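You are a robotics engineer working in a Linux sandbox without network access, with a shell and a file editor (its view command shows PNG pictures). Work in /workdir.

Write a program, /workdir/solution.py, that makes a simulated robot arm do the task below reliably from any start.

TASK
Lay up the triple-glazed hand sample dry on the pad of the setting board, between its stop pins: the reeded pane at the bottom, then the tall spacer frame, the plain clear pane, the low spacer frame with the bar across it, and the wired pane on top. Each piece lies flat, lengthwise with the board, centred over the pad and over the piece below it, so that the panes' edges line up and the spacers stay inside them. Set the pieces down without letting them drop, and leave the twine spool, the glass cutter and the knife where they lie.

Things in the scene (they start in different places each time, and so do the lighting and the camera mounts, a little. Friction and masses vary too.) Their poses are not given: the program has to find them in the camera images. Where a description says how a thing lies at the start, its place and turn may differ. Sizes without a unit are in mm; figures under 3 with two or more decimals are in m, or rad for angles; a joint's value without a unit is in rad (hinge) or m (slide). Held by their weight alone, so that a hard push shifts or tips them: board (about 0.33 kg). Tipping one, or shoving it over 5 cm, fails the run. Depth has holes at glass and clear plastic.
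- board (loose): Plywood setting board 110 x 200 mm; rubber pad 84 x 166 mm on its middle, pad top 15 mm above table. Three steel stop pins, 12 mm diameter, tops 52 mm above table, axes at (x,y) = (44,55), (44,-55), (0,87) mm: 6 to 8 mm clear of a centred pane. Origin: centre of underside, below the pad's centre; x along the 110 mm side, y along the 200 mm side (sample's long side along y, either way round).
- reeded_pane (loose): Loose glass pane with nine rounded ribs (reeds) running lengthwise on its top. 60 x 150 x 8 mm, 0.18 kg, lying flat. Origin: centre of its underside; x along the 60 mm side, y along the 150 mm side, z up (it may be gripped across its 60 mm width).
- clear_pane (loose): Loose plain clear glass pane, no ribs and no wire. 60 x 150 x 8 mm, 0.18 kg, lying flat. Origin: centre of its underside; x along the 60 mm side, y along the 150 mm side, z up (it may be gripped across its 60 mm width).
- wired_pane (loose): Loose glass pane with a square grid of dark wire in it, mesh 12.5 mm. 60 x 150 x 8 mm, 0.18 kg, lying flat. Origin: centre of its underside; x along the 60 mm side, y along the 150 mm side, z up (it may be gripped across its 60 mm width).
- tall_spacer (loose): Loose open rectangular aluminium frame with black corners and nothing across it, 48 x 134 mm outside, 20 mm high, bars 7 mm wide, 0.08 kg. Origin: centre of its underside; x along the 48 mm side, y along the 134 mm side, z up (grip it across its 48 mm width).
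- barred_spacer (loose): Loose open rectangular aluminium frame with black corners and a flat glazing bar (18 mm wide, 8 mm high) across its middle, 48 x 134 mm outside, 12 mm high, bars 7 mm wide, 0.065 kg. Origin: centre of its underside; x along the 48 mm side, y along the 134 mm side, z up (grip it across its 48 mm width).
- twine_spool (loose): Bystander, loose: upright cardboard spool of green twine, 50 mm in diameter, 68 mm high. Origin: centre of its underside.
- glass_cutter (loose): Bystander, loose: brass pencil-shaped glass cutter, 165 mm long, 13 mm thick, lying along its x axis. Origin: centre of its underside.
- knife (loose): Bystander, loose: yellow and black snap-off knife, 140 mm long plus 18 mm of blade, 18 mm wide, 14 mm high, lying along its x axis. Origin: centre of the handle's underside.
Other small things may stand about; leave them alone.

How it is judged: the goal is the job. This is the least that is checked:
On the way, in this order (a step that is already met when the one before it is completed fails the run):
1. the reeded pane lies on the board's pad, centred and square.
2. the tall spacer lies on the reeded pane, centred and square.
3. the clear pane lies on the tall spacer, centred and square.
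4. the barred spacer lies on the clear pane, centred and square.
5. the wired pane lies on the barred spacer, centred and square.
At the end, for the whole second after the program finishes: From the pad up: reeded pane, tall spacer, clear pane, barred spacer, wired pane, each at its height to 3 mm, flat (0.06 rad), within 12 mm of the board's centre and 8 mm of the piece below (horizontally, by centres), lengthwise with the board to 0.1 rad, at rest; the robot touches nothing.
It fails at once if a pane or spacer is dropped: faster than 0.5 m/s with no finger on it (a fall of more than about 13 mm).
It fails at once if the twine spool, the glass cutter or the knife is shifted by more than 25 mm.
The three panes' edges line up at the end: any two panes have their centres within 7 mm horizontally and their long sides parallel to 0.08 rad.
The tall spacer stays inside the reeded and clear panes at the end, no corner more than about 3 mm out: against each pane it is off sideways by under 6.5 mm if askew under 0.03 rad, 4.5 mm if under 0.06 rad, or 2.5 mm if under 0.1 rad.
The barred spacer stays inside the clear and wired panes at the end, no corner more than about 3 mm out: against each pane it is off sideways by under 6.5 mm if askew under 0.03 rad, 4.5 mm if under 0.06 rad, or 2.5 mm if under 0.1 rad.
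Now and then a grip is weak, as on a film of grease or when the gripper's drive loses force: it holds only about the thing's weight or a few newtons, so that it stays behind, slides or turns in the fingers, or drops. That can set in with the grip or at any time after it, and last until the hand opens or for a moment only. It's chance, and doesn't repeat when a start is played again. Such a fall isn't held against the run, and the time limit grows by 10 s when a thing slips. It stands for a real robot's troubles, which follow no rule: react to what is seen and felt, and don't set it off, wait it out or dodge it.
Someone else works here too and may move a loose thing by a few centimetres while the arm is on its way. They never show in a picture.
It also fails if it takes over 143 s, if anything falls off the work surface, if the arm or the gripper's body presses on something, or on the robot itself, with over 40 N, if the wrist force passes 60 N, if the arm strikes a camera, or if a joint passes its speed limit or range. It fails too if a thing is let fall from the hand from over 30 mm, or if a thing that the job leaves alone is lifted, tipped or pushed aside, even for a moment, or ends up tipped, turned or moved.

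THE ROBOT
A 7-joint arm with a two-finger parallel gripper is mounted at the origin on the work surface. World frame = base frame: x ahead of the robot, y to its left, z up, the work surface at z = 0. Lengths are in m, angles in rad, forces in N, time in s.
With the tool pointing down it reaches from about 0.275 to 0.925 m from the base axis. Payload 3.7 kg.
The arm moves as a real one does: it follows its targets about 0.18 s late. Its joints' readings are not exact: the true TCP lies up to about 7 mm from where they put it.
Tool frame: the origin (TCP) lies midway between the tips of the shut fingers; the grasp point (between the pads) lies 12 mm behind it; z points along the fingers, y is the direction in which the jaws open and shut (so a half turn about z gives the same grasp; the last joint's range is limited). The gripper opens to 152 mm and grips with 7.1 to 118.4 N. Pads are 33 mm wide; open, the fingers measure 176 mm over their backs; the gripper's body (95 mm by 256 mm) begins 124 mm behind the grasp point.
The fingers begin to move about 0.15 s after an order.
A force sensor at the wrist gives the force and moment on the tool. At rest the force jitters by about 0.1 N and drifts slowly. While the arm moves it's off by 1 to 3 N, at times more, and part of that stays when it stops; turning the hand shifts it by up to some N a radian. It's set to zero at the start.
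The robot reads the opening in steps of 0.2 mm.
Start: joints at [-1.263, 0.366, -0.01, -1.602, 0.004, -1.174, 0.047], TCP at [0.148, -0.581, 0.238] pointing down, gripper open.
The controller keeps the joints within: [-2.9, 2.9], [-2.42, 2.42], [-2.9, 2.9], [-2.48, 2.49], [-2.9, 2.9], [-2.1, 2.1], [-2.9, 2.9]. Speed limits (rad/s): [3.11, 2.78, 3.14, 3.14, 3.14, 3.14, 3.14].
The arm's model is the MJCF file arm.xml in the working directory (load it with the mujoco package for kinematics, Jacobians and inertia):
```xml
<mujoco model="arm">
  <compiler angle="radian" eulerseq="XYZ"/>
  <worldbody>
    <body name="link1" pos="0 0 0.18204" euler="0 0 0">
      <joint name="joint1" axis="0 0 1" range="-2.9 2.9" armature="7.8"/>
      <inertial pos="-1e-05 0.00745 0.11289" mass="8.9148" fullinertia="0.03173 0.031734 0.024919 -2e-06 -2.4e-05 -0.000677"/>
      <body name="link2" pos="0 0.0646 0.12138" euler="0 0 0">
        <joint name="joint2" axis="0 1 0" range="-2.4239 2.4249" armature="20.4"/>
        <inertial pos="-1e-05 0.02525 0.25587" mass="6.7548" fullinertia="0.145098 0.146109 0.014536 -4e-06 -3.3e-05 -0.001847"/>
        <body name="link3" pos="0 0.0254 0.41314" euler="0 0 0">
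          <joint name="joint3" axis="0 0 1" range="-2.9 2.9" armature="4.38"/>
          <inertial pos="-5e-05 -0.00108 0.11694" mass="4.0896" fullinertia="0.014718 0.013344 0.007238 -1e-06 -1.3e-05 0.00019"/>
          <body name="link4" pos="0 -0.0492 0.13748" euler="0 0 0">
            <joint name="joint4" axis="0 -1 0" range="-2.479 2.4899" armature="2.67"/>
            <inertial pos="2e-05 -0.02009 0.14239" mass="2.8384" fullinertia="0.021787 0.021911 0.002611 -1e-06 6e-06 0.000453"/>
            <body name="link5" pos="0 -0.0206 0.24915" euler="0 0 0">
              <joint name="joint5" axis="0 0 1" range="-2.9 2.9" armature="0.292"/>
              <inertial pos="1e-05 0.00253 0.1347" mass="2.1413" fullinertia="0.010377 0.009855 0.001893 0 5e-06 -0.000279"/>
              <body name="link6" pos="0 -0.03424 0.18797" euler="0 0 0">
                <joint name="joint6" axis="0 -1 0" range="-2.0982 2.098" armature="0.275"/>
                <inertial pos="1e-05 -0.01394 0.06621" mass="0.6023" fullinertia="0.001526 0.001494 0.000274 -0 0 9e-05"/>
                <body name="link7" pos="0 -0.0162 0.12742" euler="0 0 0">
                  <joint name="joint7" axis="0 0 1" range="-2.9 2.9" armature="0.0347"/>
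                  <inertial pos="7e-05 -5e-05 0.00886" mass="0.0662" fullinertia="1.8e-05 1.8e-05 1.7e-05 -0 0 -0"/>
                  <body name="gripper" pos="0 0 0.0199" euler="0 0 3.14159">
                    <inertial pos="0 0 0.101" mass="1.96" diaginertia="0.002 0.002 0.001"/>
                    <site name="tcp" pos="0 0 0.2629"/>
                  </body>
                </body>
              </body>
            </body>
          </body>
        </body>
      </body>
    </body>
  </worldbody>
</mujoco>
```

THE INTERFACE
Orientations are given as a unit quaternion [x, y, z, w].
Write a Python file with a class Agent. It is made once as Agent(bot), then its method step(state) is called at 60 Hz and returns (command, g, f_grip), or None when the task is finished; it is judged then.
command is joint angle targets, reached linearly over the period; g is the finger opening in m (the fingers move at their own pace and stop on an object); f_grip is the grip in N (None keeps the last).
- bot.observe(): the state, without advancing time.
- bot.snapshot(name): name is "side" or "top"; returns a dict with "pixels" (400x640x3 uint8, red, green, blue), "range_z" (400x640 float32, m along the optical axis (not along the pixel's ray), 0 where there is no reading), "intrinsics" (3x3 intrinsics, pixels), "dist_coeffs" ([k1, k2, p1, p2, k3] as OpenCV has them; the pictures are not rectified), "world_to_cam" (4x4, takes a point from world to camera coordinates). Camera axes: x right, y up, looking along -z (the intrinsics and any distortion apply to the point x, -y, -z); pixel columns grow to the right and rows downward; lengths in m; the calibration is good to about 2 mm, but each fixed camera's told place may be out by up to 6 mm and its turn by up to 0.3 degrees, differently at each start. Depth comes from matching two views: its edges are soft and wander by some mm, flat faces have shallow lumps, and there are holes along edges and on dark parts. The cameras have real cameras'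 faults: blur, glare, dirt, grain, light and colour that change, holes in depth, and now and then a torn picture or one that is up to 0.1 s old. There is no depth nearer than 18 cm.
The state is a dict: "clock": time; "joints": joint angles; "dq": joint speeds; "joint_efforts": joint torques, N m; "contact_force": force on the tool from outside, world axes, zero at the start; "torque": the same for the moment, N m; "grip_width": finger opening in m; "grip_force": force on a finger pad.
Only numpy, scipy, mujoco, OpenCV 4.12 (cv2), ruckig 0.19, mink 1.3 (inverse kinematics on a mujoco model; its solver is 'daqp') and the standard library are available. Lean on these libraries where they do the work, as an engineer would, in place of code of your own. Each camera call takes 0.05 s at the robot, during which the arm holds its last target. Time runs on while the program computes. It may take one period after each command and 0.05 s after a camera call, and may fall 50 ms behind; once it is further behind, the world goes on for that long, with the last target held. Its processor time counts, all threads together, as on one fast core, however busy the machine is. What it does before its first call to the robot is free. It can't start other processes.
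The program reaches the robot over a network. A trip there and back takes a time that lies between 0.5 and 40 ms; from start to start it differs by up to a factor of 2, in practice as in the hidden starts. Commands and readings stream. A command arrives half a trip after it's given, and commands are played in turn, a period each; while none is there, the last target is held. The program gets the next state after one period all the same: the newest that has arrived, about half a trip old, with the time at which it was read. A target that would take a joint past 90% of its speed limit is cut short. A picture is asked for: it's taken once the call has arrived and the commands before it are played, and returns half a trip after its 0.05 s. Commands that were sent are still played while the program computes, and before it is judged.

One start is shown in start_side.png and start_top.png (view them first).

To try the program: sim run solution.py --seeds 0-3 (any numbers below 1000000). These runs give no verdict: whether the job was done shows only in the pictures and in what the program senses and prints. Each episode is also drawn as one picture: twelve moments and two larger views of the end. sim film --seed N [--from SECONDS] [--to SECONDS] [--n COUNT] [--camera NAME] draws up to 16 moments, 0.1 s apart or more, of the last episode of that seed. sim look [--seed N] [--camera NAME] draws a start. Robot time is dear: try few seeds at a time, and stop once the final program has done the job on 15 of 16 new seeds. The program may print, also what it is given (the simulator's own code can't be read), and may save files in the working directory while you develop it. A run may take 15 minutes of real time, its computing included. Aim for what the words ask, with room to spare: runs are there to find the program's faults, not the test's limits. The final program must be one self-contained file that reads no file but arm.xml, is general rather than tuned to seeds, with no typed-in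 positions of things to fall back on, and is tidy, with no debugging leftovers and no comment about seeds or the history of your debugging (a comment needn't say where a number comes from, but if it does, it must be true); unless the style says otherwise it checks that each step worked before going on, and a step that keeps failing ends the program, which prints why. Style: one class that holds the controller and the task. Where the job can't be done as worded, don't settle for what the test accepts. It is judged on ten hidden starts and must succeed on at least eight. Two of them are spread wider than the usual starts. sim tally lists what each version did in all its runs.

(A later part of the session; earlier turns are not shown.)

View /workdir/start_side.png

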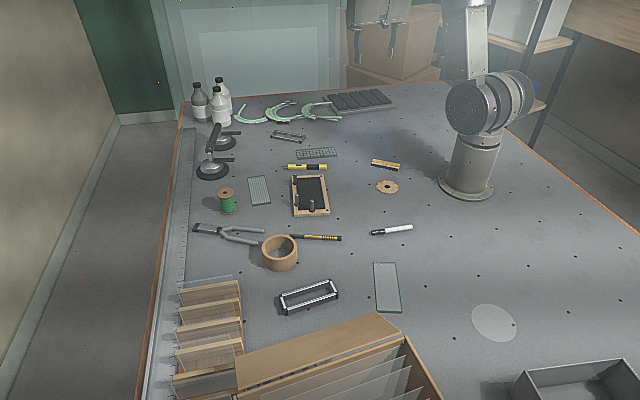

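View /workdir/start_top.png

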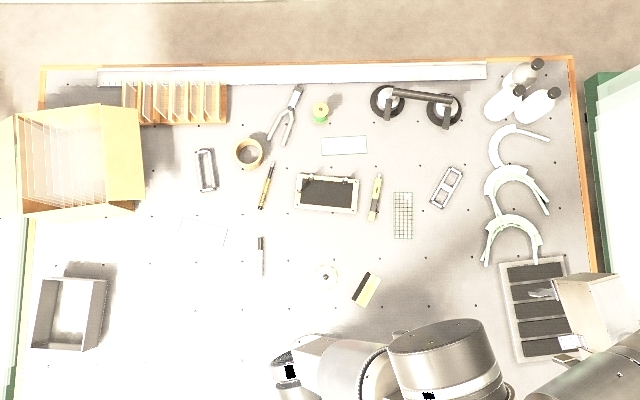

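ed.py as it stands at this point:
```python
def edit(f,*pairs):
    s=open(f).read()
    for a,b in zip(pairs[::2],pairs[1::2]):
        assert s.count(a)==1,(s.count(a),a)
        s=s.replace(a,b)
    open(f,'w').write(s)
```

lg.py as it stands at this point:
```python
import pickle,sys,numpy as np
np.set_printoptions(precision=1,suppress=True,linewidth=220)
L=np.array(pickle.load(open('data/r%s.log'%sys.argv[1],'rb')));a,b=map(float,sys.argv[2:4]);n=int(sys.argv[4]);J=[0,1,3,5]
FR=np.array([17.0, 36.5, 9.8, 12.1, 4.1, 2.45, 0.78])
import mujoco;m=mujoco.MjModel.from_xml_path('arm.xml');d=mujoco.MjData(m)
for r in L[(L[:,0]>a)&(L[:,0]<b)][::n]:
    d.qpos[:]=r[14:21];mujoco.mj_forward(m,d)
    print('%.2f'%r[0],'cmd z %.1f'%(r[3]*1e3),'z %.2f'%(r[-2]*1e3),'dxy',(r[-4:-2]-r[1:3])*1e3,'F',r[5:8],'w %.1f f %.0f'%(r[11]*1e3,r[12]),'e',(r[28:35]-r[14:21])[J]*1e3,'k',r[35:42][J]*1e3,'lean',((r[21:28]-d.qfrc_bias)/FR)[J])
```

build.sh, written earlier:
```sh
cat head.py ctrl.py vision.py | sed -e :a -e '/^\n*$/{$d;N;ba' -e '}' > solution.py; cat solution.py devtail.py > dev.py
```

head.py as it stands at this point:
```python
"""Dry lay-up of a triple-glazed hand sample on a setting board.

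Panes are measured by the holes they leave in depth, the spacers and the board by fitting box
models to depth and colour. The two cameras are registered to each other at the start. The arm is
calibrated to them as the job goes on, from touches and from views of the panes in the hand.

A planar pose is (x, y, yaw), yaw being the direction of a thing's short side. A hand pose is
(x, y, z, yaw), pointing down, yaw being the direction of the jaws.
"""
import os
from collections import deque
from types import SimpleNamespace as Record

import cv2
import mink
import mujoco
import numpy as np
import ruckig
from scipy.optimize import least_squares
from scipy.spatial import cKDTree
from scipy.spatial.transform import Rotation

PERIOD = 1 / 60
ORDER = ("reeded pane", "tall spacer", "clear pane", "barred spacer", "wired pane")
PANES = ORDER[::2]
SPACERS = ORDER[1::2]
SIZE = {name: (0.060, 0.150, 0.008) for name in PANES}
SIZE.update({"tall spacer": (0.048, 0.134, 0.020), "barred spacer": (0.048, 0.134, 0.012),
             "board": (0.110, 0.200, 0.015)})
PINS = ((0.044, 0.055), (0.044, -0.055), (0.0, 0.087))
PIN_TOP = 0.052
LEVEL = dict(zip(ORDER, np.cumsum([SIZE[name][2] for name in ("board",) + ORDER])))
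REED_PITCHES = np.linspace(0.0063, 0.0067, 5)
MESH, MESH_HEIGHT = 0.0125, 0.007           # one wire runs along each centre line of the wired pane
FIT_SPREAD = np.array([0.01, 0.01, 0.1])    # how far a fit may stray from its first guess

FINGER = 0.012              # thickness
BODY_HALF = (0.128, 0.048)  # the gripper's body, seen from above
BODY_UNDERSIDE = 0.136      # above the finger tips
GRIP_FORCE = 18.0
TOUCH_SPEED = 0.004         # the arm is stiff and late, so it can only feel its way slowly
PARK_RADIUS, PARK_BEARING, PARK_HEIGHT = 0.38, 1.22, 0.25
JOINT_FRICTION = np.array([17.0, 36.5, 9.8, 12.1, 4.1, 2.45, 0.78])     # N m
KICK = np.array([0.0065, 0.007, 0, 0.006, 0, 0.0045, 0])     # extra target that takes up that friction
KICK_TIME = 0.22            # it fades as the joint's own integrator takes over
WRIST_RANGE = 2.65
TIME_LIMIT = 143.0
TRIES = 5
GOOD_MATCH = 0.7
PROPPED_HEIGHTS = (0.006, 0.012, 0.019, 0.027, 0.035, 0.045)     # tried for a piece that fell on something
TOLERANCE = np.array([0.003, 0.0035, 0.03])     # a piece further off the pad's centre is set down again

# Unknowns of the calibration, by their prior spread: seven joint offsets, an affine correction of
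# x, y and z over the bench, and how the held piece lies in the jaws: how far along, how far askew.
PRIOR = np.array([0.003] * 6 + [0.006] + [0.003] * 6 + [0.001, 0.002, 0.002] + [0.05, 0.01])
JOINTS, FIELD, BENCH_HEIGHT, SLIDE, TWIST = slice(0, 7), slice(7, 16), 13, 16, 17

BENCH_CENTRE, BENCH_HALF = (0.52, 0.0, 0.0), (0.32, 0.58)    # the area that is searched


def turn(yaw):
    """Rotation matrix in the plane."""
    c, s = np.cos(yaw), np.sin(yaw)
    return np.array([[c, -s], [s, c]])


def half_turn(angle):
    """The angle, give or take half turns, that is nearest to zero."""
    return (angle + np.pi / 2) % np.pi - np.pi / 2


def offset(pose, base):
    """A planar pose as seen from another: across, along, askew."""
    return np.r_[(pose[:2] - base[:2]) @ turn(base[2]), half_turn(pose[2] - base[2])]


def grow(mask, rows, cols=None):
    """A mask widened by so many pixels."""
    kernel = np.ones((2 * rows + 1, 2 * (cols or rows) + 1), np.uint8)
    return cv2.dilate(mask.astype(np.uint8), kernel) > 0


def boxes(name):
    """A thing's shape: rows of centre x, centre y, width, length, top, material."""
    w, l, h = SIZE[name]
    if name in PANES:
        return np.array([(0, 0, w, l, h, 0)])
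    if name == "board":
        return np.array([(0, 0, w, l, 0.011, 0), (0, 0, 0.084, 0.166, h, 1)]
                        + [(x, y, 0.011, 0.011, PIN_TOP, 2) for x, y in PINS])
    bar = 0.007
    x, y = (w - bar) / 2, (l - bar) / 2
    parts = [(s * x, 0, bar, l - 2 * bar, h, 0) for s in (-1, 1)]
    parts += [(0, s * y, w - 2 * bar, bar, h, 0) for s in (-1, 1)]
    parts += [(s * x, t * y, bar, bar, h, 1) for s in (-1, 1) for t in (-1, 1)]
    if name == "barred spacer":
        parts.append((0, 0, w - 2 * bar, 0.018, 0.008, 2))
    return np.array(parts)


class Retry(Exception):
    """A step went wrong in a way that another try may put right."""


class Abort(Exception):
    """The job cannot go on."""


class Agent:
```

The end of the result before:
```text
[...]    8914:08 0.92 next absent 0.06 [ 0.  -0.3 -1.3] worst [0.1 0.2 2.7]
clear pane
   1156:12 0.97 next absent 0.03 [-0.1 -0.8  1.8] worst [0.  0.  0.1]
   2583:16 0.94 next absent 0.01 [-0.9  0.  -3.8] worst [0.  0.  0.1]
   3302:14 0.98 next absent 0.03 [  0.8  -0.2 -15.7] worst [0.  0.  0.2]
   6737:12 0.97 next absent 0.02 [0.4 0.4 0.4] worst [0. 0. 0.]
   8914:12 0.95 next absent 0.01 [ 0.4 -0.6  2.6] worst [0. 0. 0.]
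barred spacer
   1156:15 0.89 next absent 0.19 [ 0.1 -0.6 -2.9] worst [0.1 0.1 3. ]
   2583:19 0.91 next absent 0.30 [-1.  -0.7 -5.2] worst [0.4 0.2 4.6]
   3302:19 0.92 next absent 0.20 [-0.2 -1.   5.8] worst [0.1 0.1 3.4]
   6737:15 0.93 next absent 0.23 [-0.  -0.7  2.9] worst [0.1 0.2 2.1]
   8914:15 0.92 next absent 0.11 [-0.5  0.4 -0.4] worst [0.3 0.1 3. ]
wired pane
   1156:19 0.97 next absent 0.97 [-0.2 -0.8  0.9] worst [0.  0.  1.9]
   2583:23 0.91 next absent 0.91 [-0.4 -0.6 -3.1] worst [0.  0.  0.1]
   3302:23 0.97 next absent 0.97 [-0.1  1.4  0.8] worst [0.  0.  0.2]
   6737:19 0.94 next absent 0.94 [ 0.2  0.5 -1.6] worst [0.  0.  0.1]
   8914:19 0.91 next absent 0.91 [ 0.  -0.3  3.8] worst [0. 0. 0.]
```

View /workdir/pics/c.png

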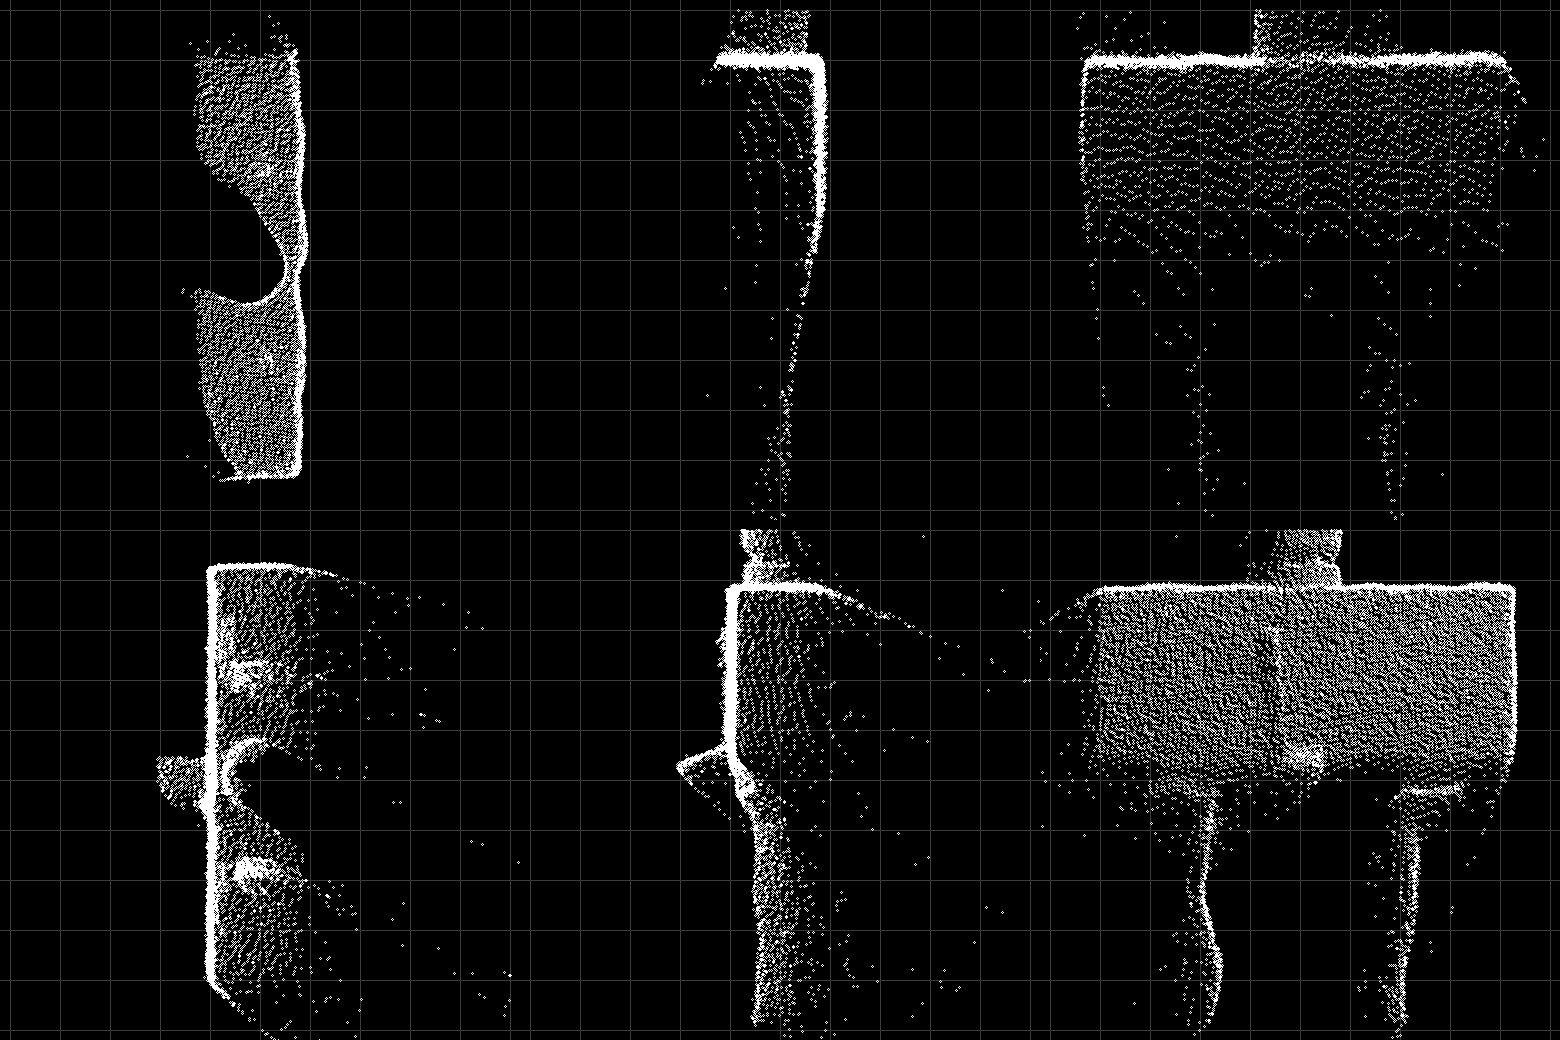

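```bash
cd /workdir; python - <<'E'
from ed import edit
edit('head.py',"BODY_HALF = (0.128, 0.048)  # the gripper's body, seen from above","BODY_HALF = (0.128, 0.033)  # the gripper's body seen from above, without the bracket at its middle")
E
sh build.sh; sim run dev.py --seeds 12-19 > out1.txt; grep -v "learn\|errors\|picture\|printed" out1.txt | grep -v "off \[ *-\?0. *-\?0.\] open .. clash 0 tight 0" | cut -c1-220
```

```text
seed 12: ran (86.83 s, 1.12 s of it while the program computed)
  peaks (forces smoothed over 0.04 s; joint_speed as a share of its limit): {'wrist_N': 16.13, 'joint_speed': 0.7}
    rec 2368
      21.6 s  reeded pane lies +0.3 mm across, +0.5 mm along, -0.001 rad askew
      34.4 s  tall spacer lies -0.3 mm across, +2.2 mm along, -0.000 rad askew
      36.6 s    grip clear pane at [502.2 450.2 765.4] off [  0. -50.] open 77 clash 13 tight 0
      40.6 s  clear pane: it could not be gripped square at its middle, and is set aside first
      61.2 s  clear pane lies +0.6 mm across, -0.1 mm along, -0.004 rad askew
      73.0 s  barred spacer lies -0.7 mm across, -0.7 mm along, -0.004 rad askew
      85.0 s  wired pane lies -0.1 mm across, -0.6 mm along, -0.008 rad askew
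      85.0 s  the sample is laid up
seed 13: ran (77.3 s, 0.98 s of it while the program computed)
  peaks (forces smoothed over 0.04 s; joint_speed as a share of its limit): {'wrist_N': 13.88, 'joint_speed': 0.69}; upsets: ['reeded_pane was moved 32 mm at 2.1 s']
    rec 2888
       3.2 s  reeded pane: it has been moved
      24.6 s  reeded pane lies -0.3 mm across, +0.2 mm along, -0.001 rad askew
      37.4 s  tall spacer lies +0.1 mm across, +0.4 mm along, -0.003 rad askew
      50.2 s  clear pane lies -0.9 mm across, +0.9 mm along, -0.001 rad askew
      62.5 s  barred spacer lies -0.3 mm across, -2.1 mm along, -0.007 rad askew
      75.5 s  wired pane lies -0.2 mm across, -1.2 mm along, -0.000 rad askew
      75.5 s  the sample is laid up
seed 14: ran (74.68 s, 1.12 s of it while the program computed)
  peaks (forces smoothed over 0.04 s; joint_speed as a share of its limit): {'wrist_N': 11.73, 'joint_speed': 0.69}
    rec 9578
      21.5 s  reeded pane lies +0.3 mm across, -0.2 mm along, +0.000 rad askew
      34.1 s  tall spacer lies -0.0 mm across, +0.8 mm along, +0.002 rad askew
      46.7 s  clear pane lies +0.0 mm across, -0.5 mm along, -0.006 rad askew
      60.0 s  barred spacer lies +0.5 mm across, -0.4 mm along, +0.000 rad askew
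      72.9 s  wired pane lies +0.1 mm across, +0.4 mm along, +0.002 rad askew
      72.9 s  the sample is laid up
seed 15: ran (72.82 s, 1.12 s of it while the program computed)
  peaks (forces smoothed over 0.04 s; joint_speed as a share of its limit): {'wrist_N': 12.87, 'joint_speed': 0.69}
    rec 7468
      21.1 s  reeded pane lies +0.3 mm across, +0.2 mm along, -0.001 rad askew
      33.1 s  tall spacer lies +0.1 mm across, -0.4 mm along, +0.002 rad askew
      46.7 s  clear pane lies +1.0 mm across, +0.9 mm along, +0.001 rad askew
      59.3 s  barred spacer lies +1.0 mm across, +0.0 mm along, -0.007 rad askew
      71.0 s  wired pane lies -0.0 mm across, -0.1 mm along, -0.006 rad askew
      71.0 s  the sample is laid up
seed 16: ran (78.65 s, 0.98 s of it while the program computed)
  peaks (forces smoothed over 0.04 s; joint_speed as a share of its limit): {'wrist_N': 9.56, 'joint_speed': 0.71}; upsets: ['reeded_pane was moved 20 mm at 1.9 s']
    rec 9214
       2.9 s  reeded pane: it has been moved
      23.9 s  reeded pane lies +0.4 mm across, -3.5 mm along, +0.023 rad askew
      37.3 s  tall spacer lies +1.1 mm across, -3.4 mm along, +0.007 rad askew
      50.8 s  clear pane lies -0.6 mm across, -0.0 mm along, +0.002 rad askew
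      63.7 s  barred spacer lies -1.3 mm across, -0.9 mm along, -0.003 rad askew
      76.8 s  wired pane lies -0.3 mm across, -1.9 mm along, -0.003 rad askew
      76.8 s  the sample is laid up
seed 17: ran (78.64 s, 1.01 s of it while the program computed)
  peaks (forces smoothed over 0.04 s; joint_speed as a share of its limit): {'wrist_N': 12.8, 'joint_speed': 0.69}
    rec 6741
      19.8 s  reeded pane lies -0.6 mm across, +0.7 mm along, -0.002 rad askew
      33.1 s  tall spacer lies -0.5 mm across, -0.4 mm along, -0.003 rad askew
      50.6 s  clear pane lies -0.9 mm across, +2.4 mm along, -0.001 rad askew
      63.7 s  barred spacer lies -0.5 mm across, +0.8 mm along, +0.001 rad askew
      76.8 s  wired pane lies -0.4 mm across, +0.2 mm along, +0.001 rad askew
      76.8 s  the sample is laid up
seed 18: ran (76.35 s, 0.96 s of it while the program computed)
  peaks (forces smoothed over 0.04 s; joint_speed as a share of its limit): {'wrist_N': 14.35, 'joint_speed': 0.69}; upsets: ['reeded_pane was moved 35 mm at 1.8 s']
    rec 9226
       2.5 s  reeded pane: it has been moved
      23.8 s  reeded pane lies -0.1 mm across, +0.3 mm along, -0.000 rad askew
      37.7 s  tall spacer lies -1.1 mm across, +2.7 mm along, +0.002 rad askew
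      49.6 s  clear pane lies -0.5 mm across, -0.3 mm along, -0.004 rad askew
      61.8 s  barred spacer lies -0.5 mm across, -0.5 mm along, -0.003 rad askew
      74.5 s  wired pane lies +0.1 mm across, -0.3 mm along, -0.005 rad askew
      74.5 s  the sample is laid up
seed 19: ran (85.79 s, 1.09 s of it while the program computed)
  peaks (forces smoothed over 0.04 s; joint_speed as a share of its limit): {'wrist_N': 8.51, 'joint_speed': 0.71}
    rec 3975
      22.8 s  reeded pane lies +0.6 mm across, -0.2 mm along, +0.001 rad askew
      38.5 s  tall spacer lies -0.6 mm across, -2.8 mm along, +0.005 rad askew
      44.1 s  clear pane: it slipped out of the fingers
      45.7 s    find L10 clear pane z 0.000 [(0.0, 0.96), (0.043, 0.01)]
      45.7 s  tall spacer lies -0.6 mm across, -2.9 mm along, +0.001 rad askew
      58.5 s  clear pane lies -0.4 mm across, -0.3 mm along, +0.002 rad askew
      71.0 s  barred spacer lies -0.0 mm across, -0.8 mm along, +0.001 rad askew
      84.0 s  wired pane lies -0.2 mm across, -0.0 mm along, +0.001 rad askew
      84.0 s  the sample is laid up
8 run
```

```bash
cd /workdir; awk '/^seed 16: /,/^seed 17: /' out1.txt | head -24; awk '/^seed 17: /,/^seed 18: /' out1.txt | sed -n 18,28p; awk '/^seed 19: /,/^seed 12 d/' out1.txt | sed -n 4,24p; grep picture out1.txt; python lg.py 9214 20.3 22.6 5 | cut -c1-90; python lg.py 6741 40 49.2 10 | cut -c1-90
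```

```bash
cd /workdir; cp $(grep "seed 12 drawn" out1.txt | sed 's/.*picture: //') pics/c.png
```

View /workdir/pics/c.png

```text
seed 16: ran (78.65 s, 0.98 s of it while the program computed)
  peaks (forces smoothed over 0.04 s; joint_speed as a share of its limit): {'wrist_N': 9.56, 'joint_speed': 0.71}; upsets: ['reeded_pane was moved 20 mm at 1.9 s']
  printed:
    rec 9214
       2.9 s  reeded pane: it has been moved
       6.9 s    grip reeded pane at [ 561.5 -244.4  530.3] off [0. 0.] open 90 clash 0 tight 0
      11.8 s     L3 learn [4.8] sd [2.3]
      13.6 s     L3 learn [-2.8] sd [50.2]
      14.8 s     L4 learn [  3.2   0.7 -15. ] sd [ 4.3  1.5 17.7]
      16.7 s     L5 learn [ -4.9  -0.8 -37.8] sd [ 3.4  2.  14.3]
      18.8 s     L6 learn [-3.4 -4.7 12.3] sd [ 1.9  2.  17.3]
      23.9 s  reeded pane lies +0.4 mm across, -3.5 mm along, +0.023 rad askew
      23.9 s     L7 learn [-0.4  3.6 23. ] sd [1.  1.1 9.5]
      26.4 s    grip tall spacer at [  492.    -45.8 -1451.5] off [0. 0.] open 64 clash 0 tight 0
      28.7 s     L8 learn [-0.1] sd [50.]
      34.7 s     L9 learn [0.3] sd [0.8]
      37.3 s  tall spacer lies +1.1 mm across, -3.4 mm along, +0.007 rad askew
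      37.3 s     L10 learn [ 1.1 -2.5  7.6] sd [ 1.3  1.9 19. ]
      39.8 s    grip clear pane at [ 650.3  241.8 -506.8] off [0. 0.] open 78 clash 0 tight 0
      42.2 s     L11 learn [-0.] sd [50.]
      43.3 s     L12 learn [ 0.5 -0.1  1.2] sd [ 1.2  0.8 13.1]
      48.1 s     L13 learn [0.] sd [0.7]
      50.8 s  clear pane lies -0.6 mm across, -0.0 mm along, +0.002 rad askew
      50.8 s     L14 learn [-0.5  0.2  1.4] sd [ 1.3  1.7 13.5]
      33.1 s     L8 learn [ 0.1  0.1 -1.8] sd [ 1.3  2.2 19. ]
      36.0 s    grip clear pane at [ 410.5  283.4 -788.1] off [0. 0.] open 83 clash 0 tight 0
      39.0 s     L9 learn [0.7] sd [1.1]
      40.7 s     L9 learn [0.4] sd [50.]
      41.9 s     L10 learn [-1.4 -0.4 -2.1] sd [ 2.4  0.8 13.2]
      47.7 s     L11 learn [0.5] sd [0.7]
      50.6 s  clear pane lies -0.9 mm across, +2.4 mm along, -0.001 rad askew
      50.6 s     L12 learn [ 0.8 -2.1 -0.4] sd [ 1.3  2.3 13.4]
      52.9 s    grip barred spacer at [584.  381.  -54.9] off [0. 0.] open 65 clash 0 tight 0
      55.6 s     L13 learn [0.4] sd [50.]
      61.7 s     L14 learn [0.2] sd [0.7]
    rec 3975
       3.8 s    grip reeded pane at [ 481.9  397.1 -269.3] off [0. 0.] open 91 clash 0 tight 0
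       9.1 s     L1 learn [4.8] sd [2.5]
      10.8 s     L1 learn [-1.5] sd [50.2]
      12.3 s     L2 learn [ 3.3 -0.1  1.2] sd [ 4.1  0.8 13.9]
      14.5 s     L3 learn [-3.  -1.4  0.5] sd [4.1 3.5 9.7]
      16.6 s     L4 learn [-0.2 -0.9 -7.9] sd [1.1 1.5 8.4]
      19.9 s     L4 learn [0.3] sd [0.9]
      22.8 s  reeded pane lies +0.6 mm across, -0.2 mm along, +0.001 rad askew
      22.8 s     L5 learn [ 0.1 -0.4  1.3] sd [0.9 0.9 8. ]
      24.9 s    grip tall spacer at [ 497.4 -361.1 -650. ] off [0. 0.] open 70 clash 0 tight 0
      28.0 s     L6 learn [0.7] sd [1.3]
      30.4 s     L6 learn [-0.4] sd [50.1]
      36.3 s     L7 learn [0.2] sd [0.7]
      38.5 s  tall spacer lies -0.6 mm across, -2.8 mm along, +0.005 rad askew
      38.5 s     L8 learn [0.3 3.3 3. ] sd [ 1.3  2.4 18.9]
      41.0 s    grip clear pane at [  505.2    75.5 -1555.9] off [0. 0.] open 76 clash 0 tight 0
      43.4 s     L9 learn [-0.1] sd [50.]
      44.1 s  clear pane: it slipped out of the fingers
      45.7 s    find L10 clear pane z 0.000 [(0.0, 0.96), (0.043, 0.01)]
      45.7 s  tall spacer lies -0.6 mm across, -2.9 mm along, +0.001 rad askew
seed 12 drawn, picture: /workdir/pics/film_39_12.png
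seed 13 drawn, picture: /workdir/pics/film_39_13.png
seed 14 drawn, picture: /workdir/pics/film_39_14.png
seed 15 drawn, picture: /workdir/pics/film_39_15.png
seed 16 drawn, picture: /workdir/pics/film_39_16.png
seed 17 drawn, picture: /workdir/pics/film_39_17.png
seed 18 drawn, picture: /workdir/pics/film_39_18.png
seed 19 drawn, picture: /workdir/pics/film_39_19.png
20.31 cmd z 24.5 z 29.92 dxy [-0.6  0.1] F [ 0.5 -0.3 -1.4] w 59.3 f 18 e [ 0.1  6.2 -3.3 
20.39 cmd z 23.6 z 27.27 dxy [-0.4  0.1] F [-0.2 -0.3 -1.8] w 59.3 f 18 e [ 0.1  4.2 -2.2 
20.48 cmd z 22.9 z 25.62 dxy [-0.1  0.1] F [ 0.1 -0.1 -2. ] w 59.3 f 18 e [ 0.1  3.1 -1.6 
20.56 cmd z 22.3 z 24.52 dxy [0. 0.] F [ 0.2 -0.5 -1.4] w 59.3 f 18 e [ 0.1  2.7 -1.2  3.9
20.64 cmd z 21.7 z 23.69 dxy [0.1 0. ] F [-0.1 -0.3 -1.8] w 59.3 f 18 e [ 0.1  2.4 -1.   3
20.73 cmd z 21.1 z 22.94 dxy [0.1 0. ] F [ 0.3 -0.  -1.4] w 59.3 f 18 e [ 0.1  2.2 -0.9  2
20.81 cmd z 20.6 z 22.29 dxy [0.2 0. ] F [-0.1 -0.6 -0.7] w 59.3 f 18 e [ 0.1  2.  -0.9  2
20.89 cmd z 20.1 z 21.67 dxy [0.2 0. ] F [ 0.1 -1.  -0.4] w 59.3 f 18 e [ 0.1  1.8 -0.8  2
20.98 cmd z 19.7 z 21.13 dxy [ 0.2 -0. ] F [-0.2 -1.4  0.5] w 59.3 f 18 e [ 0.1  1.7 -0.8 
21.06 cmd z 19.3 z 20.63 dxy [ 0.2 -0. ] F [-0.5 -1.5  1. ] w 59.3 f 18 e [ 0.1  1.5 -0.8 
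21.14 cmd z 18.9 z 20.18 dxy [ 0.2 -0. ] F [-0.5 -1.6  2.2] w 59.3 f 18 e [ 0.1  1.4 -0.8 
21.23 cmd z 20.1 z 20.04 dxy [ 0.2 -0.1] F [-1.  -1.4  9.6] w 59.3 f 18 e [ 0.1 -0.2 -0.2 
21.31 cmd z 20.1 z 20.03 dxy [ 0.2 -0.1] F [-1.1 -1.5  9.7] w 59.3 f 18 e [ 0.1 -0.2 -0.2 
21.39 cmd z 20.1 z 20.04 dxy [ 0.2 -0. ] F [-1.2 -1.4  9.7] w 59.3 f 18 e [ 0.1 -0.2 -0.2 
21.48 cmd z 20.1 z 19.97 dxy [0.2 0. ] F [ 0.5 -0.4  1. ] w 68.5 f 0 e [ 0.1 -0.2 -0.1 -0.
21.56 cmd z 22.3 z 19.92 dxy [0.1 0. ] F [-0.5 -0.5 -0.4] w 77.5 f 0 e [ 0.1 -2.9  1.1 -4.
21.64 cmd z 30.0 z 19.93 dxy [0.1 0. ] F [-0.2 -0.2  0.1] w 79.1 f 0 e [  0.1 -11.8   5.3 
21.73 cmd z 43.2 z 20.09 dxy [-0.4  0. ] F [ 0.4 -0.2 -0.3] w 79.4 f 0 e [  0.1 -26.6  13.
21.81 cmd z 60.2 z 23.82 dxy [-2.8  0.2] F [-0.8  0.6 -1.8] w 79.4 f 0 e [  0.1 -40.5  23.
21.89 cmd z 74.1 z 34.45 dxy [-2.5  0.2] F [-1.1  1.4 -0.9] w 79.4 f 0 e [  0.1 -43.3  26.
21.98 cmd z 82.4 z 50.14 dxy [-0.8  0.1] F [-1.3 -0.9 -0.7] w 79.4 f 0 e [  0.1 -34.5  22.
22.06 cmd z 85.2 z 66.07 dxy [ 0.9 -0. ] F [-1.4 -0.6  0.3] w 79.4 f 0 e [  0.1 -19.9  14.
22.14 cmd z 85.6 z 77.83 dxy [ 1.7 -0.1] F [0.6 0.8 2.3] w 79.4 f 0 e [  0.1  -7.5   6.8 -
22.23 cmd z 88.9 z 83.72 dxy [ 1.6 -0.1] F [ 0.2 -0.   1.9] w 79.4 f 0 e [  0.1  -4.7   5.
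22.31 cmd z 90.8 z 85.44 dxy [ 0.6 -0. ] F [-0.2 -0.3  0.4] w 79.4 f 0 e [  0.1  -4.9   5.
22.39 cmd z 90.9 z 86.77 dxy [0.1 0.7] F [-1.  -0.6 -0.6] w 79.4 f 0 e [-0.9 -4.6  2.6 -6.
22.48 cmd z 92.5 z 88.41 dxy [3.9 8.1] F [-0.1 -0.6  0.3] w 79.4 f 0 e [-11.7  -9.3  -6.7 
22.56 cmd z 97.1 z 89.63 dxy [15.8 28.7] F [-0.6  1.1 -1.2] w 79.4 f 0 e [-42.5 -26.1 -29.
40.01 cmd z 1.8 z 2.97 dxy [ 0.4 -0.1] F [-0.2 -0.2 -0.1] w 82.8 f 0 e [-0.2  1.7 -1.2  2.
40.17 cmd z 1.8 z 1.41 dxy [-0.3 -0.7] F [0.2 0.2 0.2] w 82.8 f 0 e [-0.2 -0.7  0.3  0.4] 
40.34 cmd z 1.8 z 1.41 dxy [-0.2 -0.5] F [ 0.1 -0.2  0.1] w 82.8 f 0 e [-0.1 -0.7  0.3 -0.
40.51 cmd z 1.8 z 1.41 dxy [-0.2 -0.5] F [ 0.3 -0.2  0.1] w 70.4 f 0 e [-0.2 -0.7  0.3 -0.
40.67 cmd z 1.8 z 1.41 dxy [-0.2 -0.5] F [ 0.2 -0.1  0.8] w 59.8 f 18 e [-0.2 -0.7  0.3 -0
40.84 cmd z 5.7 z 1.42 dxy [-0.2 -0.5] F [ 0.2 -0.4  0.7] w 59.8 f 18 e [-0.2 -7.6  2.3 -9
41.01 cmd z 25.4 z 3.21 dxy [-1.1 -1.3] F [-0.3 -0.2 -2.6] w 59.8 f 18 e [ -0.1 -38.   13.
41.17 cmd z 57.5 z 19.67 dxy [-0.5 -0.8] F [ 0.7 -0.7 -1.6] w 59.8 f 18 e [ -0.1 -62.8  25
41.34 cmd z 79.4 z 47.90 dxy [ 0.1 -0.4] F [ 0.4 -0.4 -0.4] w 59.8 f 18 e [ -0.2 -49.2  25
41.51 cmd z 85.0 z 72.42 dxy [ 0.1 -0.3] F [-0.3  0.3  0.6] w 59.8 f 18 e [ -0.2 -18.   12
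41.67 cmd z 85.0 z 82.99 dxy [ 0.3 -0.2] F [-0.   0.1 -0.5] w 59.8 f 18 e [-0.2 -2.4  2.9 
41.84 cmd z 85.0 z 84.08 dxy [-0.2 -0.6] F [-0.2  0.2 -1.4] w 59.8 f 18 e [-0.1 -1.4  0.9 
42.44 cmd z 89.3 z 85.26 dxy [-0.1  0.3] F [-0.1 -0.1 -1.4] w 59.8 f 18 e [  0.4  -5.3   4
42.61 cmd z 93.0 z 87.57 dxy [-0.5  0.1] F [ 0.2  0.  -1.8] w 59.8 f 18 e [  0.3  -8.    4
42.77 cmd z 93.0 z 92.13 dxy [-10.8   8.1] F [-0.4  0.1 -2.2] w 59.8 f 18 e [-24.9   5.4  
42.94 cmd z 93.0 z 93.82 dxy [-39.2  30.9] F [-2.3 -0.1 -0.1] w 59.8 f 18 e [-92.   26.9  
43.11 cmd z 93.0 z 94.95 dxy [-67.7  67.8] F [-0.2  2.4 -0.8] w 59.8 f 18 e [-171.4   50.2
43.27 cmd z 93.0 z 96.51 dxy [-78.8 112.4] F [-0.7  1.5 -2.3] w 59.8 f 18 e [-233.7   69.6
43.44 cmd z 93.0 z 97.23 dxy [-62.6 142.3] F [ 0.1  2.2 -1.9] w 59.8 f 18 e [-250.3   75.5
43.61 cmd z 93.0 z 97.46 dxy [-35.2 159.8] F [-2.5 -0.2 -2.6] w 59.8 f 18 e [-249.    76.5
43.77 cmd z 93.0 z 97.66 dxy [ -5.6 142. ] F [-1.7  3.7 -0.8] w 59.8 f 18 e [-206.3   65.6
43.94 cmd z 93.0 z 97.24 dxy [ 8.6 93.9] F [ 0.4 -1.7  0.7] w 59.8 f 18 e [-132.3   44.5  
44.11 cmd z 93.0 z 96.98 dxy [ 7.2 38.9] F [ 0.4 -3.7 -0.2] w 59.8 f 18 e [-54.3  21.5  30
44.27 cmd z 93.0 z 96.83 dxy [3.1 8.2] F [-0.1 -2.5 -0.4] w 59.8 f 18 e [-11.5   8.6   6. 
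44.44 cmd z 93.0 z 95.31 dxy [1.8 3.3] F [ 0.2  0.4 -1.6] w 59.8 f 18 e [-4.3  4.   1.3 -0
44.61 cmd z 93.0 z 93.92 dxy [1.3 2.6] F [ 0.2  0.6 -1.4] w 59.8 f 18 e [-3.1  1.6  0.5 -0
44.77 cmd z 93.0 z 93.25 dxy [0.8 1.6] F [ 0.6  0.1 -1.4] w 59.8 f 18 e [-1.6  0.5  0.2  0
45.38 cmd z 83.5 z 92.89 dxy [0.3 0.5] F [ 0.2  0.1 -1.1] w 59.8 f 18 e [ 0.1  9.4 -7.8 17
45.55 cmd z 66.9 z 87.56 dxy [ 1.8 -0.1] F [ 1.5  0.1 -0.4] w 59.8 f 18 e [  0.1  20.6 -16
45.72 cmd z 56.8 z 71.09 dxy [0.2 1.1] F [ 0.3 -0.  -1.1] w 59.8 f 18 e [  0.1  15.2 -10. 
45.88 cmd z 52.6 z 58.68 dxy [-0.7  0.7] F [-0.  -0.2 -2. ] w 59.8 f 18 e [ 0.1  6.6 -4.1 
46.05 cmd z 50.8 z 53.64 dxy [-0.4  0.3] F [ 0.7 -0.1 -0.7] w 59.8 f 18 e [ 0.1  3.2 -1.8 
46.22 cmd z 49.5 z 51.57 dxy [-0.   0.1] F [ 0.   0.1 -0.7] w 59.8 f 18 e [ 0.1  2.4 -1.1 
46.38 cmd z 48.4 z 50.09 dxy [0.  0.1] F [ 0.8  0.3 -1.4] w 59.8 f 18 e [ 0.1  2.  -0.9  2
46.55 cmd z 47.5 z 48.80 dxy [-0.   0.1] F [ 0.3  0.2 -0.9] w 59.8 f 18 e [ 0.1  1.5 -0.8 
46.72 cmd z 46.7 z 47.75 dxy [-0.   0.1] F [ 0.4  0.1 -1.3] w 59.8 f 18 e [ 0.1  1.2 -0.7 
46.88 cmd z 46.0 z 46.91 dxy [-0.   0.1] F [ 0.3  0.6 -1.5] w 59.8 f 18 e [ 0.1  1.  -0.6 
47.05 cmd z 45.3 z 46.19 dxy [-0.   0.1] F [ 0.6  0.3 -1.5] w 59.8 f 18 e [ 0.1  1.  -0.5 
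47.22 cmd z 44.7 z 45.53 dxy [-0.   0.1] F [ 0.2  0.  -1. ] w 59.8 f 18 e [ 0.1  1.  -0.6 
47.38 cmd z 44.0 z 44.84 dxy [-0.   0.1] F [ 0.2  0.1 -1.2] w 59.8 f 18 e [ 0.1  1.  -0.5 
47.55 cmd z 43.3 z 44.17 dxy [-0.   0.1] F [ 0.4  0.2 -1.3] w 59.8 f 18 e [ 0.1  0.9 -0.5 
47.72 cmd z 44.0 z 44.04 dxy [0.1 0. ] F [-0.4  0.3  5.1] w 59.8 f 18 e [ 0.1 -0.  -0.1 -0
47.88 cmd z 44.0 z 44.03 dxy [0.1 0. ] F [-0.1  0.2  5.3] w 59.8 f 18 e [ 0.1 -0.  -0.1 -0
48.05 cmd z 46.3 z 43.98 dxy [0.1 0. ] F [0.5 0.2 0.4] w 78.0 f 0 e [ 0.  -2.5  1.6 -4.5] 
48.22 cmd z 67.0 z 44.15 dxy [-0.8  0.4] F [ 1.2  0.4 -1.3] w 79.8 f 0 e [  0.  -24.4  15.
48.38 cmd z 89.6 z 58.93 dxy [-1.6  0.2] F [-0.5  0.5 -1.1] w 79.8 f 0 e [  0.1 -31.9  22.
48.55 cmd z 93.0 z 84.54 dxy [ 1.  -0.9] F [-0.3  0.8  2.1] w 79.8 f 0 e [  0.1  -8.3   7.
48.72 cmd z 95.1 z 93.02 dxy [ -1.8 -16.5] F [-0.2  0.1 -0.3] w 79.8 f 0 e [22.  -7.9 -9.4
48.88 cmd z 105.3 z 93.96 dxy [ -5.8 -82.9] F [ 0.7 -3.7 -0.7] w 79.8 f 0 e [115.2 -46.6 -
49.05 cmd z 122.1 z 100.94 dxy [   6.6 -146.7] F [ 0.1 -3.   0.5] w 79.8 f 0 e [213.2 -85.
```

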